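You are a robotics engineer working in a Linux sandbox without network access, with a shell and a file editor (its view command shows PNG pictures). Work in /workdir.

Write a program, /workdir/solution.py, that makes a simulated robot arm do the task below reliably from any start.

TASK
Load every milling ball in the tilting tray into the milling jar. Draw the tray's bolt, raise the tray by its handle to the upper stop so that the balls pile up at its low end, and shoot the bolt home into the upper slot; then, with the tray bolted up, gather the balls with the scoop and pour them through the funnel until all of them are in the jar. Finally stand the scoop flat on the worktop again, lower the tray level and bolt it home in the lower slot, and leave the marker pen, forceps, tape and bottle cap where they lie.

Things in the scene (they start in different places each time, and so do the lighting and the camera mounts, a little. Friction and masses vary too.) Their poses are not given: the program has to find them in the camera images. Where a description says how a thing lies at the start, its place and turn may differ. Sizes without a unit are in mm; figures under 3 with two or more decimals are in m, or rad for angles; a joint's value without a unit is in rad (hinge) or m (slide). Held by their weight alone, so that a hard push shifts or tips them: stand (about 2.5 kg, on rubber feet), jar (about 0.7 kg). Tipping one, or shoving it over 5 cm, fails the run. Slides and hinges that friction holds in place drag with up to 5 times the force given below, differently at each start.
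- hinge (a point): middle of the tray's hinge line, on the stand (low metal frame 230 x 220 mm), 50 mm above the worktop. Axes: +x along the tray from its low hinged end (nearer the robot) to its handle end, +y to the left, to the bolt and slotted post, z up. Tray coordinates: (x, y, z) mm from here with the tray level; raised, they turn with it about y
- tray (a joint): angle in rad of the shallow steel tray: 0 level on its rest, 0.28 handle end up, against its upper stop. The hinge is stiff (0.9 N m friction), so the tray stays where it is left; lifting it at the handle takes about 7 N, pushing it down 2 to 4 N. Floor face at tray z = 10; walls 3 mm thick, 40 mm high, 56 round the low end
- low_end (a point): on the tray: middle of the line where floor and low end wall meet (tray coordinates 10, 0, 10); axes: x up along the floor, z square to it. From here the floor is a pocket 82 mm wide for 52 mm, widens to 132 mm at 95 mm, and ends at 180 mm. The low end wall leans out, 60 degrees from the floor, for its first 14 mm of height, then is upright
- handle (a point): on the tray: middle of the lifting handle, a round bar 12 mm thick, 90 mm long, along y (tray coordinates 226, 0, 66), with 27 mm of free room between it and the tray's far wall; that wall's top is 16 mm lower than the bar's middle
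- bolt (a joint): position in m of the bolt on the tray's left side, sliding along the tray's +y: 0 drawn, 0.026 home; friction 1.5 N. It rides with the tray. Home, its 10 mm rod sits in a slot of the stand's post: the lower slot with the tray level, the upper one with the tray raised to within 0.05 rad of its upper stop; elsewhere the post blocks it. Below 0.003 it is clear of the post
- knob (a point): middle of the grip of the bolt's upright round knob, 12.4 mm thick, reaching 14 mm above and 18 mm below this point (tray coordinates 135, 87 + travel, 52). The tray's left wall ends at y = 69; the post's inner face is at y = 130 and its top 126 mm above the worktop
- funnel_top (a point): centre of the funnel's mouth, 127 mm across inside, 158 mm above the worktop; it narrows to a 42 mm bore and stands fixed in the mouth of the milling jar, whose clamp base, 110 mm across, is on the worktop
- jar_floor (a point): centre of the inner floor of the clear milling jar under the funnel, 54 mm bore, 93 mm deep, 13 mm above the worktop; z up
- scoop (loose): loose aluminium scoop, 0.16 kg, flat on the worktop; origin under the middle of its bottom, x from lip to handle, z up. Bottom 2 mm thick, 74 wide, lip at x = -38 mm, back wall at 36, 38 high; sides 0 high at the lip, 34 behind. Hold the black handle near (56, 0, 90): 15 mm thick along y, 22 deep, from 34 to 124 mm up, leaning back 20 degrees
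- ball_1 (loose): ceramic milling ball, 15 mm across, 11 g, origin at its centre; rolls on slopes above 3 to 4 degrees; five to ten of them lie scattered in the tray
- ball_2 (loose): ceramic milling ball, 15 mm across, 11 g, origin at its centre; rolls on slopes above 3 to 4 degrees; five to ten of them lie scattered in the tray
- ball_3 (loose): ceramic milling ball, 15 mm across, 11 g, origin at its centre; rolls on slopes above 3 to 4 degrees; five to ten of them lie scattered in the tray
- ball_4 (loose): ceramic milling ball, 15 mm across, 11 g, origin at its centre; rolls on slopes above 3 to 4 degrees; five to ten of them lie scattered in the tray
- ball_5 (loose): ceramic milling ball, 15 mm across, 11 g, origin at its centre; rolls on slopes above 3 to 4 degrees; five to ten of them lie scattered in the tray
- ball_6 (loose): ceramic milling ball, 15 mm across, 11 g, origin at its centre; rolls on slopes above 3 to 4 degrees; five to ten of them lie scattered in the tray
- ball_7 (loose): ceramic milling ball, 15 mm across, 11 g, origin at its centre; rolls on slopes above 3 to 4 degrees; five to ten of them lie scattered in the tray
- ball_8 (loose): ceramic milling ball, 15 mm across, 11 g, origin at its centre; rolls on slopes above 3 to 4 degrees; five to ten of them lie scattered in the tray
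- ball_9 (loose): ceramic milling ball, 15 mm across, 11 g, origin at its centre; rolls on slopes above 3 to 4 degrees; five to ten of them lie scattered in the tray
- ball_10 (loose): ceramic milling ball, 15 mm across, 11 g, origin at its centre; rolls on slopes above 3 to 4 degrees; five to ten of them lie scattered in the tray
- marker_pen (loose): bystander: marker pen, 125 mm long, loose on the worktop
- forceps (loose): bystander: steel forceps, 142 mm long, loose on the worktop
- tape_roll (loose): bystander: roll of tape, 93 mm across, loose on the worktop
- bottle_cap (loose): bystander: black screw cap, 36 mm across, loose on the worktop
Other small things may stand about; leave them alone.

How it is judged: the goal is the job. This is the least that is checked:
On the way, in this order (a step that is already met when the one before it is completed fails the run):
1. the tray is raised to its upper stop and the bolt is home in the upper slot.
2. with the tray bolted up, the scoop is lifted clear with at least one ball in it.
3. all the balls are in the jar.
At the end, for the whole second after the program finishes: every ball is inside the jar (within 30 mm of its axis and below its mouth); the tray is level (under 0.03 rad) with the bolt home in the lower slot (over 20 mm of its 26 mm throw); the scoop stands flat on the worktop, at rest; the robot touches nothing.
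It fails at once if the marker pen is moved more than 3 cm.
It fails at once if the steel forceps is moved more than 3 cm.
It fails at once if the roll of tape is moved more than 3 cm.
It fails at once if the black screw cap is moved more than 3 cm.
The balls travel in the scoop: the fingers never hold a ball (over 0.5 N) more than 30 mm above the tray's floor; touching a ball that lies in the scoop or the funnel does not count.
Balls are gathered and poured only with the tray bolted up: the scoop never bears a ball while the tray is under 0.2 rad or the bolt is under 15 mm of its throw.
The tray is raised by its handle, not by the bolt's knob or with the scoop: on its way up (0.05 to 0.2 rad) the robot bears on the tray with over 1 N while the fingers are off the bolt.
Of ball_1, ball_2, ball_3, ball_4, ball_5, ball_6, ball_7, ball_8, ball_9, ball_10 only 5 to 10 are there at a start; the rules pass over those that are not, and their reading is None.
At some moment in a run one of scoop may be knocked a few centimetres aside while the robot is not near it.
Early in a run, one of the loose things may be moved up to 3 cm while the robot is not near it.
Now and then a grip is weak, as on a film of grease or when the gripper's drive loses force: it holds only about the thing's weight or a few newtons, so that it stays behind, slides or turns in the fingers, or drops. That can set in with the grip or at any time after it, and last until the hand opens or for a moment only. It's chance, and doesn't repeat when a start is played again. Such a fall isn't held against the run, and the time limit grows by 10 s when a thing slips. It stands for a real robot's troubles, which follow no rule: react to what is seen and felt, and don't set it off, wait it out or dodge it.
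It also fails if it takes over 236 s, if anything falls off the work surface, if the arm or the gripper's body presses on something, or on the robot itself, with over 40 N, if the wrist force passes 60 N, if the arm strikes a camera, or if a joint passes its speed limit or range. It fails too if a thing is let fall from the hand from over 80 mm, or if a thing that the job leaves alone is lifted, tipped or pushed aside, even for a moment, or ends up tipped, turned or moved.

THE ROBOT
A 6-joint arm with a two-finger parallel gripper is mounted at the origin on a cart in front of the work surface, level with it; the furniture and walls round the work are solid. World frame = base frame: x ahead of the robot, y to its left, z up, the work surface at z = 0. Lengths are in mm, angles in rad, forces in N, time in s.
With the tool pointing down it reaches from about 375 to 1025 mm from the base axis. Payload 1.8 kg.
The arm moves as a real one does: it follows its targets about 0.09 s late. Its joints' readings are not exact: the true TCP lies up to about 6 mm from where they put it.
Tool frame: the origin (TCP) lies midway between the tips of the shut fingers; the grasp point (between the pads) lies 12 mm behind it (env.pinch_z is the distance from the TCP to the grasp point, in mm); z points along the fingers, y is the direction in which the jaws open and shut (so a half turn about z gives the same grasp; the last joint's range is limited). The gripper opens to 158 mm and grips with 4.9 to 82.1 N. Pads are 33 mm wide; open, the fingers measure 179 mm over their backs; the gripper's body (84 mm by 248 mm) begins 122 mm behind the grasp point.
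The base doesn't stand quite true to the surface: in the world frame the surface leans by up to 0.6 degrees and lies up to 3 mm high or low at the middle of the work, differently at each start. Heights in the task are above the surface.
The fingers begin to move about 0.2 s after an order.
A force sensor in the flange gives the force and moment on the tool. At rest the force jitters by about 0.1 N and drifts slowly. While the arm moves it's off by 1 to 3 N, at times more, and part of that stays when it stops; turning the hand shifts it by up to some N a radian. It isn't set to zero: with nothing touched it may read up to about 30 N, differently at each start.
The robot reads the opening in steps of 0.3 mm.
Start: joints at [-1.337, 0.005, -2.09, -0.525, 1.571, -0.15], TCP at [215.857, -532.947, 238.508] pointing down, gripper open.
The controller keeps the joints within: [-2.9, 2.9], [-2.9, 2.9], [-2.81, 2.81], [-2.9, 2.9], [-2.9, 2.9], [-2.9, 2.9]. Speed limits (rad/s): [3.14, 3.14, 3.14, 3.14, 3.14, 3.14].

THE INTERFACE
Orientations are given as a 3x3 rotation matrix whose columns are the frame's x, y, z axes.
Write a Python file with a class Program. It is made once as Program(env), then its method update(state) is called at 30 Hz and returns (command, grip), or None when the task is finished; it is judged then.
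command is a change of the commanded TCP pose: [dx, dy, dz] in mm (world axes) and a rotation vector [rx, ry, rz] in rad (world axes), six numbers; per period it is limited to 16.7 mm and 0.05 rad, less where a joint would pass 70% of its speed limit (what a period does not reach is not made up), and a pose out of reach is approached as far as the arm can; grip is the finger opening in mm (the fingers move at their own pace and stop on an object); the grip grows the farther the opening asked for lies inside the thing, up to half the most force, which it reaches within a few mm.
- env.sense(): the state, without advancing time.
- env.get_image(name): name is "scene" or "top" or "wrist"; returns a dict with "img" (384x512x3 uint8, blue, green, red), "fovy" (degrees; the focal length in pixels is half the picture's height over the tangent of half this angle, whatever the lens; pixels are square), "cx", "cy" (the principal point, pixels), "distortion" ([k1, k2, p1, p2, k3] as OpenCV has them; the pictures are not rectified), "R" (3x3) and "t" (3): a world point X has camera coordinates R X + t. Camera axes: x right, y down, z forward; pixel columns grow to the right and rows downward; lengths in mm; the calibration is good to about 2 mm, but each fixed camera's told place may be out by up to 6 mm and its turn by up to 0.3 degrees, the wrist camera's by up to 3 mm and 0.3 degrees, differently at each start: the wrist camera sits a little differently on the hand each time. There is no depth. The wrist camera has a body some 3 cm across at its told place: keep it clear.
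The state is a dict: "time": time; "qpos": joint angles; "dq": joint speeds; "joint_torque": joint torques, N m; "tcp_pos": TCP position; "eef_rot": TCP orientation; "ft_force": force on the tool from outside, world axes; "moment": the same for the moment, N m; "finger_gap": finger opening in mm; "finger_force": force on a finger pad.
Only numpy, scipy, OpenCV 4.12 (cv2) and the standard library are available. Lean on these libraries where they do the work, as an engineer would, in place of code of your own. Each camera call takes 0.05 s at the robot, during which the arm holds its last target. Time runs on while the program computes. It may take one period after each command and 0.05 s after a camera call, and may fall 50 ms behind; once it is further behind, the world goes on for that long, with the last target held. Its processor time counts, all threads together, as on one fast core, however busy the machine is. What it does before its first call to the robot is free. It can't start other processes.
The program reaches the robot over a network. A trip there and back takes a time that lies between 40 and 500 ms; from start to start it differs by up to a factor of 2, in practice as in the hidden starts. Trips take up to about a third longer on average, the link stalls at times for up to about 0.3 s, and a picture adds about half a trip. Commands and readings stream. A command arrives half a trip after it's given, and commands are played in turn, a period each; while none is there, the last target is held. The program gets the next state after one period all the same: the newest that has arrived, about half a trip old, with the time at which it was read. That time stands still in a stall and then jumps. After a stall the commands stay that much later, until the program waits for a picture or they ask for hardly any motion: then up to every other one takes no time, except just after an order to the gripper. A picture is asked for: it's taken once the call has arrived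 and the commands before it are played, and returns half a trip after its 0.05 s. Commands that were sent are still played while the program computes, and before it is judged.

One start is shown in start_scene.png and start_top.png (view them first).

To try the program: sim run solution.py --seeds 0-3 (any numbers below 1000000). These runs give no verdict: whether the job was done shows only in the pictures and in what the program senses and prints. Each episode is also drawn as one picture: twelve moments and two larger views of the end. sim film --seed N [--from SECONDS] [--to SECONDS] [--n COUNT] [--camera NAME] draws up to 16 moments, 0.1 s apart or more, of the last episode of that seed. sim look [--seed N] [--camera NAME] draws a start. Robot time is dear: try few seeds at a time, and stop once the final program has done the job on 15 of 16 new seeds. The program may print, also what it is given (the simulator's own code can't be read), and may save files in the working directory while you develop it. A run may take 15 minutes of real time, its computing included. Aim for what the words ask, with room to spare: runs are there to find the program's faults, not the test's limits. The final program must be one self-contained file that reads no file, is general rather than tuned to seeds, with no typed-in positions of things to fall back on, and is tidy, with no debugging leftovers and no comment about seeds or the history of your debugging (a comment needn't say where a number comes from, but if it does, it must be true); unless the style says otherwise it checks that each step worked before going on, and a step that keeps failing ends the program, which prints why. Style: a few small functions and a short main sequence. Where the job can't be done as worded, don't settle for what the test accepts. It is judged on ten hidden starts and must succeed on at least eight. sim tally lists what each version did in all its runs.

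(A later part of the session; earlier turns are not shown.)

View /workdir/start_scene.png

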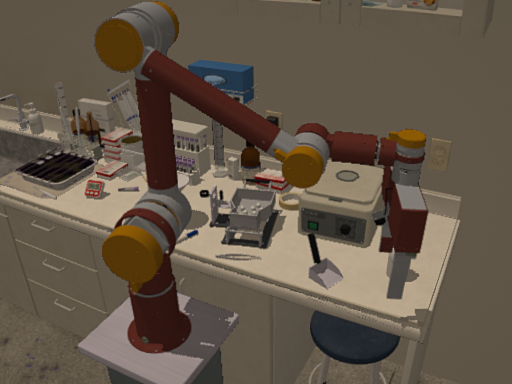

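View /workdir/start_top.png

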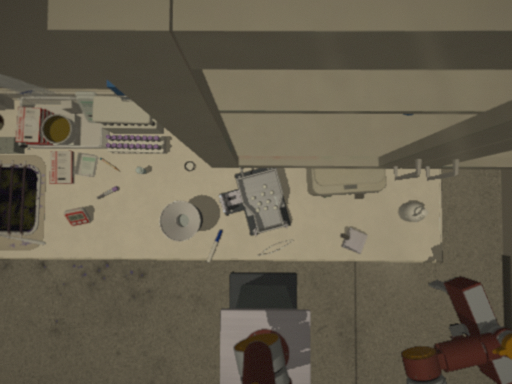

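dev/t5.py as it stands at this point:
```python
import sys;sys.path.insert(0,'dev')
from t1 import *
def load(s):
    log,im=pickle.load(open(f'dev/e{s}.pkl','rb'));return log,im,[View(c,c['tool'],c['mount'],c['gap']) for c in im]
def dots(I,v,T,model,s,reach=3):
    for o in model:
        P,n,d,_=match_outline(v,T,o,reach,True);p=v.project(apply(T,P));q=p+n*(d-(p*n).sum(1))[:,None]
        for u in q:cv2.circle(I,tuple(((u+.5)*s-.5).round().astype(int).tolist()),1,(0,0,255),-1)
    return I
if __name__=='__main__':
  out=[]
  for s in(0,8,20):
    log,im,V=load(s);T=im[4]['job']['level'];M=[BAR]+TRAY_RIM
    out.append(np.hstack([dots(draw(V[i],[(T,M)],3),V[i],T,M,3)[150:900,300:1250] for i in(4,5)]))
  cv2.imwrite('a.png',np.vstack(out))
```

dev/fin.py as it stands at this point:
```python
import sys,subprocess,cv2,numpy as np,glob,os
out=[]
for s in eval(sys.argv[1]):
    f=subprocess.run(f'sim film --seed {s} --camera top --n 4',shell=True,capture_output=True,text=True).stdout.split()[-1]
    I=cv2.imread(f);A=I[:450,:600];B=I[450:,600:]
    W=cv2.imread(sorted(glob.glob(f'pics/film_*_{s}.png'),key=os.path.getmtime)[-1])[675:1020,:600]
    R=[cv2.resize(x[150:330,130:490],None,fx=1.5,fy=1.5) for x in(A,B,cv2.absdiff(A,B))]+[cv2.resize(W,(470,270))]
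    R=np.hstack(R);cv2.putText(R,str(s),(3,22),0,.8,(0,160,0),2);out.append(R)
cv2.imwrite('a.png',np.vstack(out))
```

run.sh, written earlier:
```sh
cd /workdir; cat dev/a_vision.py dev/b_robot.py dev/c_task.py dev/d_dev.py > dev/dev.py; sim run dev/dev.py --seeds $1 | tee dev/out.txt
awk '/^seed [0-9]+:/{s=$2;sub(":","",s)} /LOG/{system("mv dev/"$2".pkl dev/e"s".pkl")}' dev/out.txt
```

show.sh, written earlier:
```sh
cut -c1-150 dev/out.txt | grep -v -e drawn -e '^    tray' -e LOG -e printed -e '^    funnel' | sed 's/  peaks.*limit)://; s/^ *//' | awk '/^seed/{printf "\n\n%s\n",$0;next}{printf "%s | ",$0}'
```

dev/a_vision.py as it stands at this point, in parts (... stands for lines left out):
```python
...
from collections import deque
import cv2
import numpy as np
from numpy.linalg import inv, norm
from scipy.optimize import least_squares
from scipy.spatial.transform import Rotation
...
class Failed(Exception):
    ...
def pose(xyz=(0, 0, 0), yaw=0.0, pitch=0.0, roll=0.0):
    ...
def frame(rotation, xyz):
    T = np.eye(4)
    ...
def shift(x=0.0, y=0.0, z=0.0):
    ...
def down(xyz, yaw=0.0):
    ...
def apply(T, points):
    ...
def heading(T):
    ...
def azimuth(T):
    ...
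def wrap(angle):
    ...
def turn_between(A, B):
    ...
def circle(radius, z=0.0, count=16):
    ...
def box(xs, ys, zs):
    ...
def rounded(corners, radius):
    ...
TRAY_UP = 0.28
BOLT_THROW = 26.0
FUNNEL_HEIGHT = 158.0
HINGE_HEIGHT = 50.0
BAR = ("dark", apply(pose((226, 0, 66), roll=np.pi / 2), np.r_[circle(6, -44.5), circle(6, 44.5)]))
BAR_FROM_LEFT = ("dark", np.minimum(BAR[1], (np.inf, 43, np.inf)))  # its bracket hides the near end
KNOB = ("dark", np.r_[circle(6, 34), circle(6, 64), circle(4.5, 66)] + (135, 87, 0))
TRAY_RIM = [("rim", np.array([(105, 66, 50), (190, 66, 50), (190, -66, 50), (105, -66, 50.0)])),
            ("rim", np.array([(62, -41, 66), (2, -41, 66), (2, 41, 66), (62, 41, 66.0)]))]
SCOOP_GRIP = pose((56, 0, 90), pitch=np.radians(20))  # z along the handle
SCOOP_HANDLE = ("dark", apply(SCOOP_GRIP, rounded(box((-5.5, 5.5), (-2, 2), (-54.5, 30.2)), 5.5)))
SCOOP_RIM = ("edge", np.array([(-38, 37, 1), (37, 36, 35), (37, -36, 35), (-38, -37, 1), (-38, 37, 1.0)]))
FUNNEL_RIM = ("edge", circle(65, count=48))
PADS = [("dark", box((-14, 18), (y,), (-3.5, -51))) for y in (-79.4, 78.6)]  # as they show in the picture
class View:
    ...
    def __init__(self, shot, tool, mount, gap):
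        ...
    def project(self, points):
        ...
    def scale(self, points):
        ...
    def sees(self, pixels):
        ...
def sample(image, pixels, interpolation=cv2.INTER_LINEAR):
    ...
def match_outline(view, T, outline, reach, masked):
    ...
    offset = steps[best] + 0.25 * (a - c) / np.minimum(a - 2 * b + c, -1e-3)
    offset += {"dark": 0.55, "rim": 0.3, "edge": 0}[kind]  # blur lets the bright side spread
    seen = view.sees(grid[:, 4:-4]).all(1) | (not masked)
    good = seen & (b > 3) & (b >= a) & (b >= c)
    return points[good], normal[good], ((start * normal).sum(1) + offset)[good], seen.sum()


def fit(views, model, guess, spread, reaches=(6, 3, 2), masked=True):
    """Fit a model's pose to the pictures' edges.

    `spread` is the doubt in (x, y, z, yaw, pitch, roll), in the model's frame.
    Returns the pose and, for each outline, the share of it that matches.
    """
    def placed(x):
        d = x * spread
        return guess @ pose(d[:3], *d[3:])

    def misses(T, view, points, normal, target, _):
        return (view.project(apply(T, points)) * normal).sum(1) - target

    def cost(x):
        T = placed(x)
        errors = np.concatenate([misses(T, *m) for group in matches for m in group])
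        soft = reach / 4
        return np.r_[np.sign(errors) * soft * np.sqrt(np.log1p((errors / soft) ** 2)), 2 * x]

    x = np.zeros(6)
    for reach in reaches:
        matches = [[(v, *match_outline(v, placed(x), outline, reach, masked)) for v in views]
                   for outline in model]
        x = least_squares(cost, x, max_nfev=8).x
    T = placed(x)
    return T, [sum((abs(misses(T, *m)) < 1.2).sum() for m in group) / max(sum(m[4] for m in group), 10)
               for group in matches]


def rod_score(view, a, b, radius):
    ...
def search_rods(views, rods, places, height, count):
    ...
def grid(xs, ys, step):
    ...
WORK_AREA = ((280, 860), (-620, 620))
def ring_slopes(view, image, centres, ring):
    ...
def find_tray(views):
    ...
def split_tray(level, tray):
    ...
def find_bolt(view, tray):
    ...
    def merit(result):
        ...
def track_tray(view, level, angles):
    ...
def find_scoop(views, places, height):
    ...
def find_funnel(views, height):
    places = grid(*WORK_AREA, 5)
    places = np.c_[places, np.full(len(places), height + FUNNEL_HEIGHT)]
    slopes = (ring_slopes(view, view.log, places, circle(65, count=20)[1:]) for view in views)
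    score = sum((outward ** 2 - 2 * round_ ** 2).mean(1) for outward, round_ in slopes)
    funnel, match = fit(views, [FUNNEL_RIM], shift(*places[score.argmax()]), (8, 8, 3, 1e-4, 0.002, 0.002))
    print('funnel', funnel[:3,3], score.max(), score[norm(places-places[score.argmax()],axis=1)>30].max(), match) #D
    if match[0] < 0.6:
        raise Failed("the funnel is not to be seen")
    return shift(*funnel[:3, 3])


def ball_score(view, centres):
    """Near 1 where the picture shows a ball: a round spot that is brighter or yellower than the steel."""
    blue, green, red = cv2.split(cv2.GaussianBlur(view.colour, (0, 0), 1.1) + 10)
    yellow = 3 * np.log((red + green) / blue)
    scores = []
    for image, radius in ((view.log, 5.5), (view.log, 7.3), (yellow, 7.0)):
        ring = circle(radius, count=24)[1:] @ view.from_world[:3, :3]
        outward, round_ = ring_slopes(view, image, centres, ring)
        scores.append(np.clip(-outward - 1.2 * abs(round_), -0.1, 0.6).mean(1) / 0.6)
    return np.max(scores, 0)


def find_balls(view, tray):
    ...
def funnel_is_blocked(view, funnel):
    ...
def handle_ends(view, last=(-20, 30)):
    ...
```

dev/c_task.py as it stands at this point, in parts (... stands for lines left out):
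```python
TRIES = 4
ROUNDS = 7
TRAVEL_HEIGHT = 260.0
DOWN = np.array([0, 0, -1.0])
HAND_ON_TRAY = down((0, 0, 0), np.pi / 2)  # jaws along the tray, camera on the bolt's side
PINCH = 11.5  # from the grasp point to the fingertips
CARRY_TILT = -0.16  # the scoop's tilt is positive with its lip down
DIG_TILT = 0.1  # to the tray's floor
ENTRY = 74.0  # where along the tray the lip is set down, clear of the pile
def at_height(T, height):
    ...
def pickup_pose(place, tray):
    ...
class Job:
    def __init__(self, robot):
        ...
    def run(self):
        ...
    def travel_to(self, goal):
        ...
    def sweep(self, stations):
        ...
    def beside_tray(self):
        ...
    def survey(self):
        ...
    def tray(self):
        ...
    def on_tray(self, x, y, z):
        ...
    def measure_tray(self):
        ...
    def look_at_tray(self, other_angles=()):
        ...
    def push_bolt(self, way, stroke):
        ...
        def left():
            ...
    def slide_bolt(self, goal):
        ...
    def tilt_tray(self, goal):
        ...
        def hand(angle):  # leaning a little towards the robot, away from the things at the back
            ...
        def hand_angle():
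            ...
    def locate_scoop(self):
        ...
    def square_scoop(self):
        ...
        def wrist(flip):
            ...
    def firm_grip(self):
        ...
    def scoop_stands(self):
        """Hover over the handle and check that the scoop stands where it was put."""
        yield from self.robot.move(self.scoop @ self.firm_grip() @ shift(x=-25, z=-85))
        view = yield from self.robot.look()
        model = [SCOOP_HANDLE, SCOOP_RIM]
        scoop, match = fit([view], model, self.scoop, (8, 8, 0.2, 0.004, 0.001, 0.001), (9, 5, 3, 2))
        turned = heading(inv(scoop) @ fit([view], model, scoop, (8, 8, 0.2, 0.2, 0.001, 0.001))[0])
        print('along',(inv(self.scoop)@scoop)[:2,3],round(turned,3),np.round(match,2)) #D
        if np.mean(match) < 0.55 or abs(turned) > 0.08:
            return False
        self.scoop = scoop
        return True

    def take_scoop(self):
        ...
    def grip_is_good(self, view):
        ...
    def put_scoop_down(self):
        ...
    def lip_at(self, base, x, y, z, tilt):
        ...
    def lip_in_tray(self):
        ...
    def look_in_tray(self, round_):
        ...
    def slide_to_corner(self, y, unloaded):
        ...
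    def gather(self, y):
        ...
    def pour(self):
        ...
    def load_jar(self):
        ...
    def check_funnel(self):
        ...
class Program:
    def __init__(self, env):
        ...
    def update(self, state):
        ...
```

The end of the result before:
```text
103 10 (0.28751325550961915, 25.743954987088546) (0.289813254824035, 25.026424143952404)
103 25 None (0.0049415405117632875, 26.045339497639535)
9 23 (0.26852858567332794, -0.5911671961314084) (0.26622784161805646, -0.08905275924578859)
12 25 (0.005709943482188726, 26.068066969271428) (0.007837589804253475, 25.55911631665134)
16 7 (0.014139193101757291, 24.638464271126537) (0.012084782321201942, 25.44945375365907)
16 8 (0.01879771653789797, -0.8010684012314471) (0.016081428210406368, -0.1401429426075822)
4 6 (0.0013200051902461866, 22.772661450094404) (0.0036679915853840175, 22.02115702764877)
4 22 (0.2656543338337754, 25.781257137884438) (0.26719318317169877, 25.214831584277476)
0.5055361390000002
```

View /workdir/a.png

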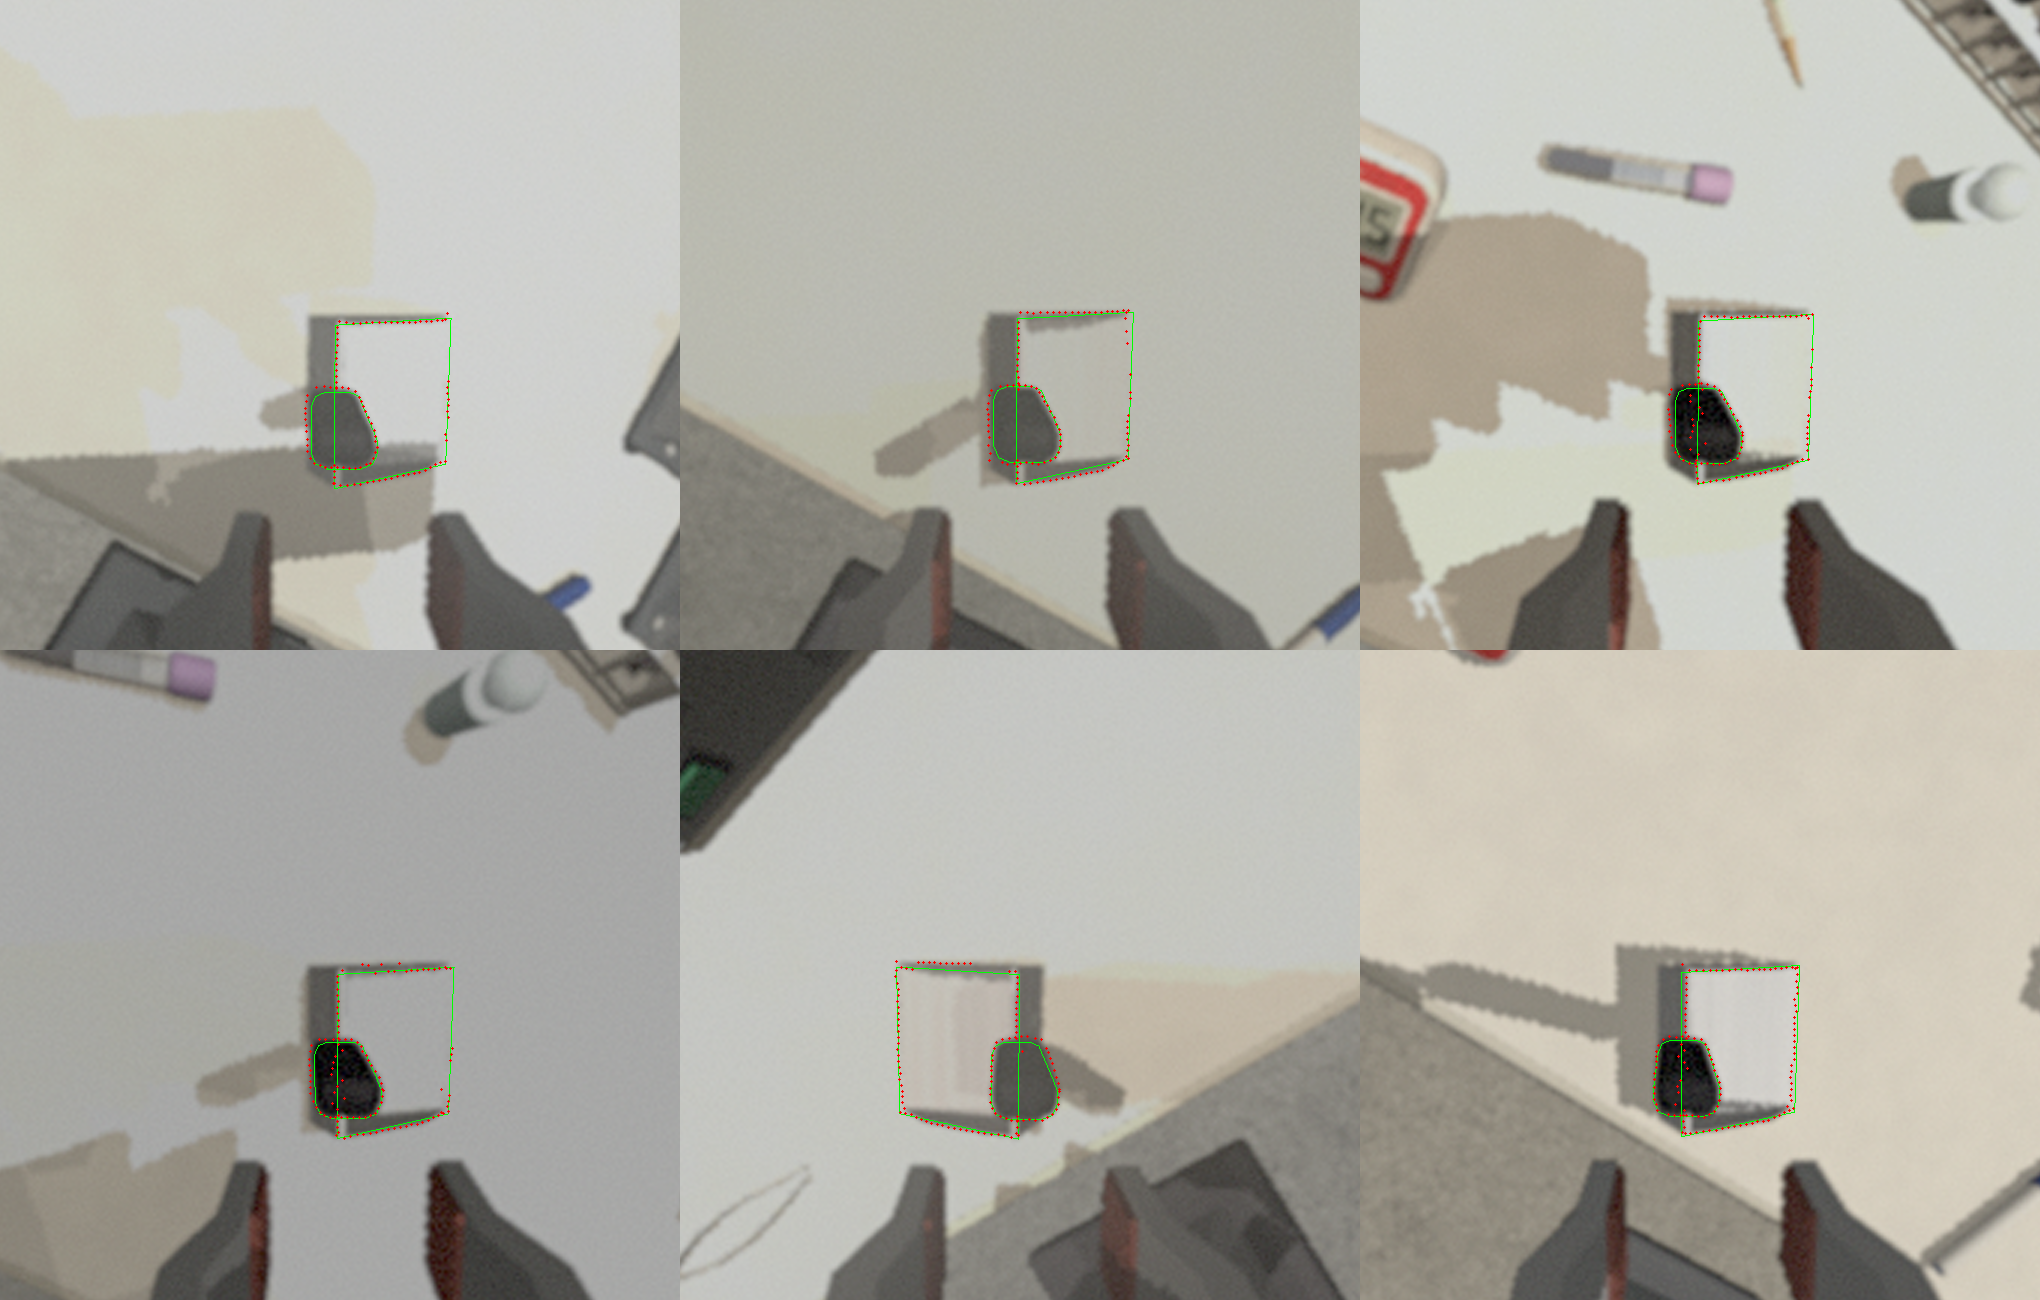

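```bash
cd /workdir; python3 - <<'E'
p='dev/a_vision.py';s=open(p).read()
s=s.replace("reaches=(6, 3, 2), masked=True):","reaches=(6, 3, 2), masked=True, slack=1.2):").replace("(abs(misses(T, *m)) < 1.2)","(abs(misses(T, *m)) < slack)").replace("the share of it that matches.","the share of it that matches to `slack` pixels.")
open(p,'w').write(s)
E
cat > dev/t23.py <<'E'
import sys;sys.path.insert(0,'dev')
from t5 import *
rng=np.random.default_rng(0);M=[SCOOP_HANDLE,SCOOP_RIM]
for slack in(1.2,2):
  Tr=[];F=[]
  for s in (103,2,5,6,7,9,10,12,16,30,31):
    log,im,V=load(s)
    for i,c in enumerate(im):
        if abs(c['gap']-44)<2 and abs(c['tool'][2,2])<.96:
            T=c['job']['scoop'];f=lambda T:fit([V[i]], M, T, (8, 8, 0.2, 0.004, 0.001, 0.001), (9, 5, 3, 2),slack=slack)
            S,m=f(T);Tr.append(np.mean(m))
            for k in range(12):
                S2,m=f(T@pose((*rng.uniform(-35,35,2),0),rng.uniform(-.2,.2)*(k%2)))
                if norm(apply(S2,(56,0,90))-apply(S,(56,0,90)))>7:F.append(np.mean(m))
  print(slack,np.sort(Tr)[:6],np.sort(F)[-6:],len(Tr),len(F))
E
python3 dev/t23.py
```

```text
1.2 [0.586 0.606 0.649 0.663 0.667 0.701] [0.465 0.471 0.473 0.479 0.482 0.482] 24 255
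2 [0.735 0.796 0.806 0.807 0.811 0.815] [0.529 0.536 0.539 0.557 0.623 0.631] 24 253
```

```bash
cd /workdir; python3 - <<'E'
p='dev/c_task.py';s=open(p).read()
s=s.replace("(8, 8, 0.2, 0.004, 0.001, 0.001), (9, 5, 3, 2))","(8, 8, 0.2, 0.004, 0.001, 0.001), (9, 5, 3, 2), slack=2)").replace("if np.mean(match) < 0.55 or","if np.mean(match) < 0.63 or")
open(p,'w').write(s)
E
cat > dev/t24.py <<'E'
import sys;sys.path.insert(0,'dev')
from t5 import *
for s in (103,0,2,3,4,5,6,7,8,9,10,11,12,16,20,22,23,25,28,30,31):
    log,im,V=load(s);print(s,np.round(fit([V[0]], PADS, np.eye(4), (2, 2, 2, 0.003, 0.003, 0.003), (5, 3, 2), masked=False)[1],2),end=' ')
    find_funnel([v for v in V[1:5] if v.tool[2,3]>300],float(im[5]['job']['worktop']))
E
python3 dev/t24.py
```

```text
103 [0.8  0.88] funnel [ 475.007 -326.054  154.537] 1.4045028912428978 0.4541632986217535 [0.8240469208211144]
0 [0.87 0.89] funnel [409.978 434.901 165.39 ] 0.956548563099096 0.37740196479511634 [0.9398148148148148]
2 [0.81 0.71] funnel [397.692 341.585 159.582] 1.1699613945139529 0.40332534898229677 [0.9819494584837545]
3 [0.91 0.97] funnel [496.157 299.52  156.53 ] 1.3956013656309945 0.3793462157048979 [0.8873720136518771]
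4 [0.81 0.93] funnel [448.597 305.151 160.177] 1.1368788679478283 0.33364919731203685 [0.9214285714285714]
5 [0.88 0.82] funnel [ 394.306 -245.708  153.771] 1.2853035061104876 0.5084825867553615 [0.8317460317460318]
6 [0.9  0.86] funnel [ 424.573 -296.526  161.408] 1.2420971754344892 0.5644698111301284 [0.9191616766467066]
7 [0.86 0.95] funnel [444.031 380.91  162.323] 0.9844835536093532 0.48921106923896934 [0.875]
8 [0.86 0.84] funnel [ 441.986 -302.312  158.835] 0.715227230641067 0.40493742306212566 [0.9486166007905138]
9 [0.77 0.89] funnel [ 448.424 -205.496  157.281] 1.9130163758999805 0.532361553798031 [0.9453125]
10 [0.93 0.93] funnel [497.607 305.253 160.557] 1.1350154697105828 0.6274274940483668 [0.8592814371257484]
11 [0.88 0.95] funnel [ 393.58  -201.576  157.257] 0.9309195375583523 0.3827261717423066 [0.9315789473684211]
12 [0.89 0.95] funnel [519.253 277.475 158.858] 1.454934569798271 0.4826079362074576 [0.8695652173913043]
16 [0.79 0.97] funnel [392.415 356.178 161.046] 0.7487583301203816 0.5997477790957562 [0.8215613382899628]
20 [0.99 0.96] funnel [ 426.631 -330.945  160.71 ] 0.8589480396100285 0.49163164395593933 [0.941747572815534]
22 [0.83 0.89] funnel [ 450.885 -130.337  155.725] 1.2376719706912742 0.38269624137643776 [0.8594771241830066]
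23 [0.92 0.96] funnel [448.237 246.905 160.923] 0.9405445845600312 0.30871950314882096 [0.9312714776632303]
25 [0.93 0.93] funnel [379.207 331.203 158.766] 1.1667698089565604 0.40120690763741684 [0.9518072289156626]
28 [0.9  0.89] funnel [502.649 259.916 160.109] 1.1066870125080515 0.41346680955358567 [0.9010238907849829]
30 [0.86 0.89] funnel [430.2   -63.393 157.633] 1.2900025672596702 0.5967637445466127 [0.8202614379084967]
31 [0.66 0.77] funnel [504.428 412.053 158.781] 1.1739525617734439 0.49230531552073176 [0.9166666666666666]
```

```bash
cd /workdir; python3 - <<'E'
p='dev/a_vision.py';s=open(p).read()
old=s[s.index("    funnel, match = fit(views, [FUNNEL_RIM]"):s.index("def ball_score")]
new='''    fits = []
    for _ in range(3):
        place = places[score.argmax()]
        fits.append(fit(views, [FUNNEL_RIM], shift(*place), (8, 8, 3, 1e-4, 0.002, 0.002)))
        score[norm(places - place, axis=1) < 30] = score.min()
    funnel, match = max(fits, key=lambda result: result[1])
    print('funnel', funnel[:3,3], np.round([m[0] for _,m in fits],2)) #D
    if match[0] < 0.6:
        raise Failed("the funnel is not to be seen")
    return shift(*funnel[:3, 3])


'''
s=s.replace(old,new);open(p,'w').write(s)
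E
python3 dev/t24.py | cut -d' ' -f1,4-
```

```text
103 0.88] funnel [ 475.007 -326.054  154.537] [0.82 0.24 0.18]
0 funnel [409.978 434.901 165.39 ] [0.94 0.23 0.26]
2 funnel [397.692 341.585 159.582] [0.98 0.22 0.33]
3 funnel [496.157 299.52  156.53 ] [0.89 0.26 0.26]
4 funnel [448.597 305.151 160.177] [0.92 0.2  0.28]
5 funnel [ 394.306 -245.708  153.771] [0.83 0.25 0.27]
6 0.86] funnel [ 424.573 -296.526  161.408] [0.92 0.25 0.36]
7 funnel [444.031 380.91  162.323] [0.88 0.29 0.39]
8 funnel [ 441.986 -302.312  158.835] [0.95 0.2  0.26]
9 funnel [ 448.424 -205.496  157.281] [0.95 0.24 0.35]
10 funnel [497.607 305.253 160.557] [0.86 0.25 0.33]
11 funnel [ 393.58  -201.576  157.257] [0.93 0.32 0.25]
12 funnel [519.253 277.475 158.858] [0.87 0.29 0.28]
16 funnel [392.415 356.178 161.046] [0.82 0.25 0.32]
20 funnel [ 426.631 -330.945  160.71 ] [0.94 0.3  0.25]
22 funnel [ 450.885 -130.337  155.725] [0.86 0.21 0.27]
23 funnel [448.237 246.905 160.923] [0.93 0.36 0.23]
25 funnel [379.207 331.203 158.766] [0.95 0.3  0.37]
28 0.89] funnel [502.649 259.916 160.109] [0.9  0.3  0.32]
30 funnel [430.2   -63.393 157.633] [0.82 0.3  0.35]
31 funnel [504.428 412.053 158.781] [0.92 0.28 0.33]
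```

```bash
cd /workdir; cat dev/a_vision.py dev/b_robot.py dev/c_task.py | grep -v '#D' > solution.py; python3 -m pyflakes solution.py; awk 'length>116' solution.py; sim run solution.py --seeds 104-107 | grep -v -e drawn -e printed; python3 dev/fin.py 104,105,106,107; sim tally | tail -1
```

View /workdir/a.png

```text
seed 104: ran (146.34 s, 4.9 s of it while the program computed)
  peaks (forces smoothed over 0.04 s; joint_speed as a share of its limit): {'wrist_N': 13.09, 'joint_speed': 0.63}
    Stopped: the bolt stays at 21 mm instead of 26 mm.
seed 105: ran (143.35 s, 4.33 s of it while the program computed)
  peaks (forces smoothed over 0.04 s; joint_speed as a share of its limit): {'wrist_N': 19.88, 'joint_speed': 0.55}
    Done: the tray is empty and bolted level, and the scoop is back on the worktop.
seed 106: ran (138.51 s, 5.17 s of it while the program computed)
  peaks (forces smoothed over 0.04 s; joint_speed as a share of its limit): {'wrist_N': 17.16, 'joint_speed': 0.58}
    Done: the tray is empty and bolted level, and the scoop is back on the worktop.
seed 107: ran (133.91 s, 4.04 s of it while the program computed)
  peaks (forces smoothed over 0.04 s; joint_speed as a share of its limit): {'wrist_N': 16.51, 'joint_speed': 0.55}
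    Done: the tray is empty and bolted level, and the scoop is back on the worktop.
4 run
version 13, solution.py as it stands: 4 runs, on seeds 104-107; peak wrist force 20 N, highest fall 118 mm, largest shift of a thing to be left alone 9 mm
```

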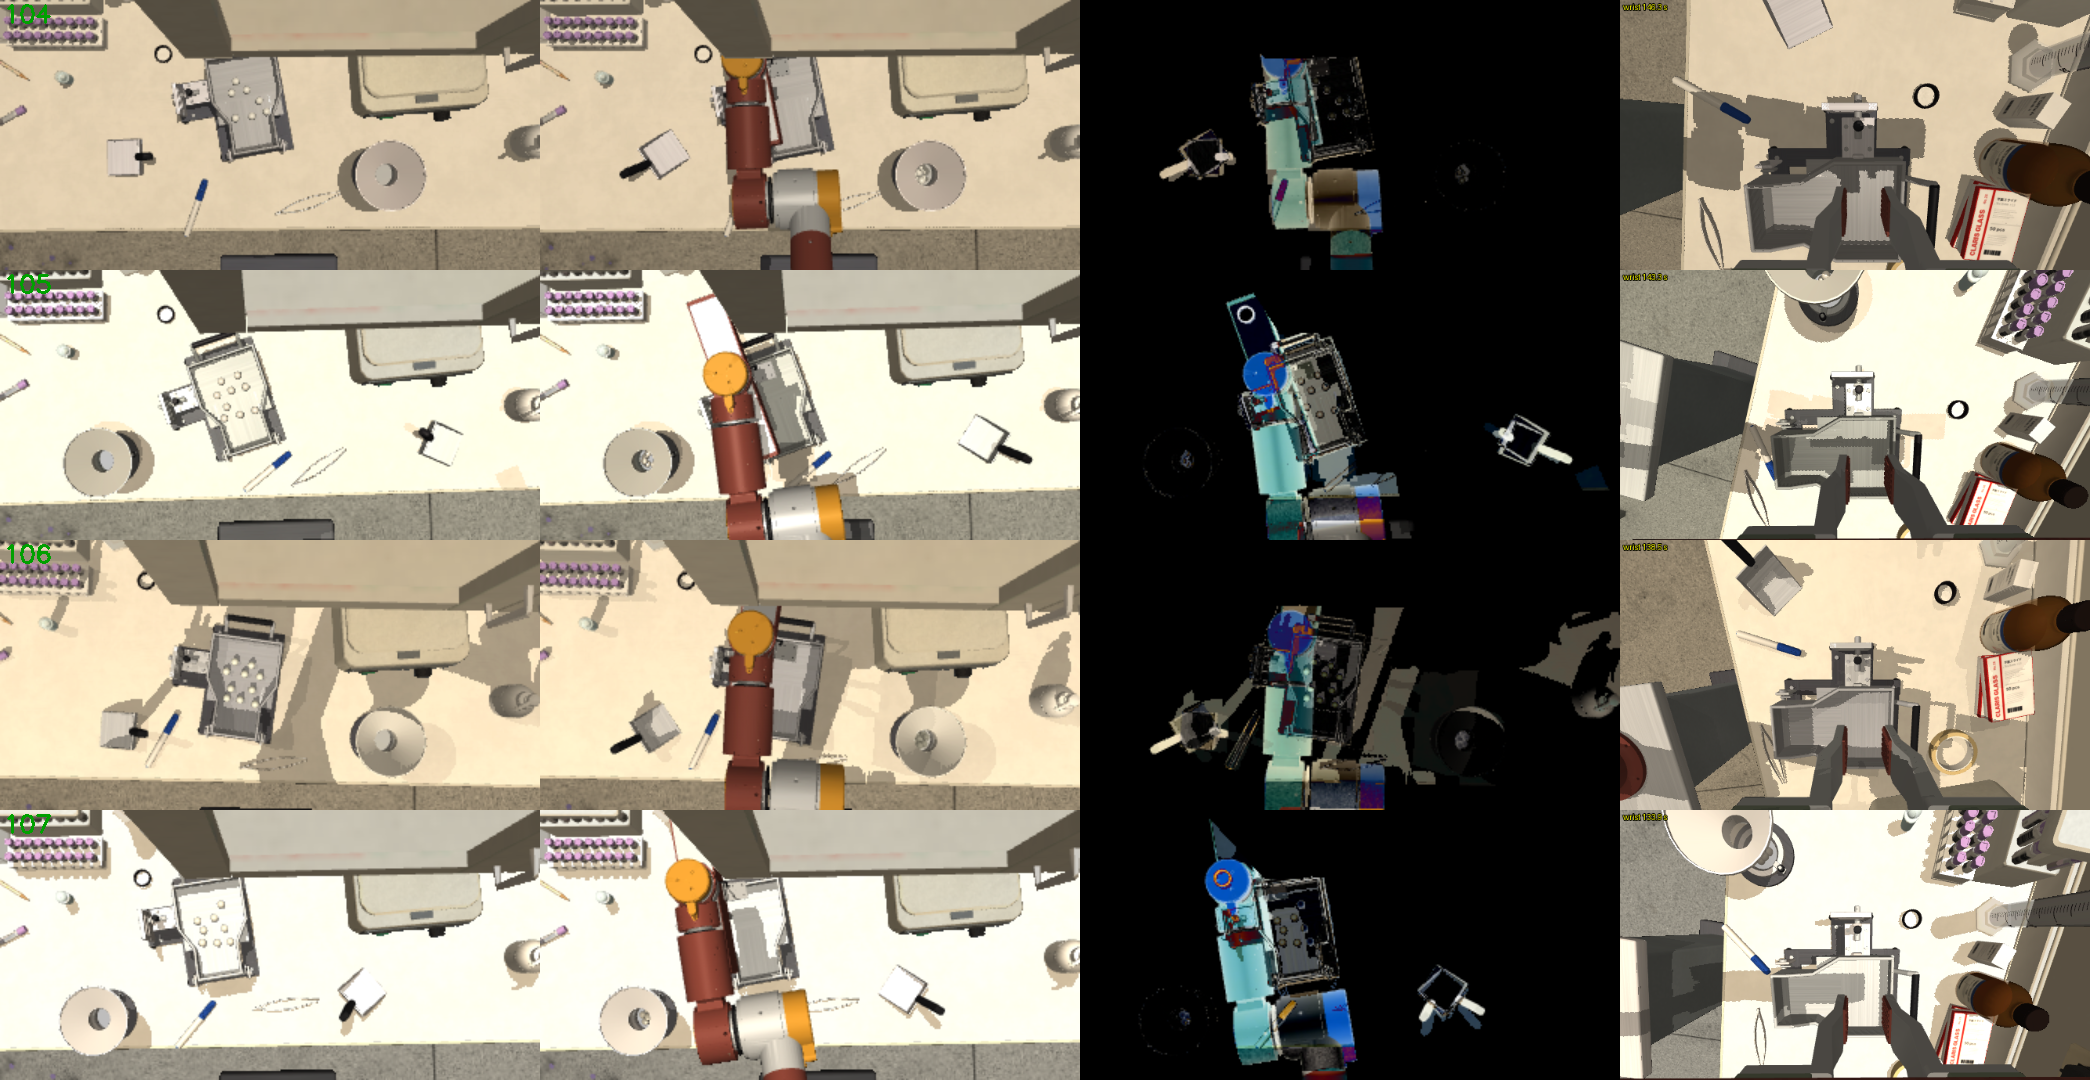

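```bash
cd /workdir; for r in "0 21" "28 49" "50 60"; do set -- $r; sim film --seed 106 --camera top --n 4 --from $1 --to $2; done; sim film --seed 104 --camera wrist --n 4 --from 131 --to 146.3; python3 -c "
import cv2,numpy as np,glob,os
F=sorted(glob.glob('pics/*'),key=os.path.getmtime)[-4:];out=[];A=None
for f in F[:3]:
    I=cv2.imread(f);row=[]
    for B in (I[:450,:600],I[:450,600:],I[450:,:600],I[450:,600:]):
        if A is None:A=B
        c=lambda x:cv2.resize(x[230:320,180:280],None,fx=2.5,fy=2.5)
        t=c(B);t[:16,:100]=B[:16,:100];row+=[t,c(cv2.absdiff(A,B))]
    out.append(np.hstack(row))
I=cv2.imread(F[3]);out.append(np.hstack([cv2.resize(B[70:200,230:360],(500,500)) for B in (I[:450,:600],I[:450,600:],I[450:,:600],I[450:,600:])]))
cv2.imwrite('b.png',np.vstack(out))"; sh dev/run.sh 104 >/dev/null; sh dev/show.sh
```

View /workdir/b.png

```text
picture: /workdir/pics/part_23_106.png
picture: /workdir/pics/part_24_106.png
picture: /workdir/pics/part_25_106.png
picture: /workdir/pics/part_26_104.png


seed 104: ran (150.99 s, 4.8 s of it while the program computed)
{'wrist_N': 14.82, 'joint_speed': 0.63} | scoop 4 0.84 [481.879 326.624   2.199] -1.57 | level [492.903  49.371  53.621] 0.17 [0.99 1.   0.74] touch 0.1 | track -0.003 [-0.056  3.579] travel 18.3 [0.92 0.85] | track -0.001 [-0.015  0.573] travel -1.1 [0.91 1.  ] | hand angle 0.282 True | track 0.292 [-0.962 -1.081] travel 2.1 [0.82 1.  ] | track 0.299 [-1.498  0.193] travel 24.4 [0.8 1. ] | scoop 2 0.81 [418.147 364.846   4.104] -1.89 | along [-1.619 -1.401] -0.007 [0.95 0.86] | 60.3583 seat [-22  29] 21.84 | in tray 0.278 [ 0.118 -2.997] [1.   0.89 0.9 ] | balls [-20.0, 3.0, 17.0, 33.0, -33.0] 1.0 | 74.375 floor -0.9 y 0.0 corner [-1.762  0.001 -0.631] | in tray 0.259 [-0.012 -0.617] [1.   0.82 0.89] | balls [-26.0, 34.0] 0.2 | put -0.2 | along [-2.547 -1.504] -0.002 [0.95 0.88] | throat 0.5003640089747634 | track 0.271 [0.152 1.154] travel 25.8 [0.85 0.95] | track 0.281 [-0.667  0.423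] travel -0.7 [0.94 0.95] | hand angle 0.01 True | track -0.001 [-0.019  2.113] travel -4.2 [0.9 1. ] | track 0.007 [-1.332  1.436] travel 20.5 [0.91 0.95] | track 0.005 [-0.12   0.456] travel 20.3 [0.91 1.  ] | track 0.005 [-0.038  0.049] travel 20.1 [0.89 0.95] | track 0.005 [ 0.022 -0.342] travel 20.6 [0.89 1.  ] | STOPPED the bolt stays at 21 mm instead of 26 mm | END 144.725 | 1 run |
```

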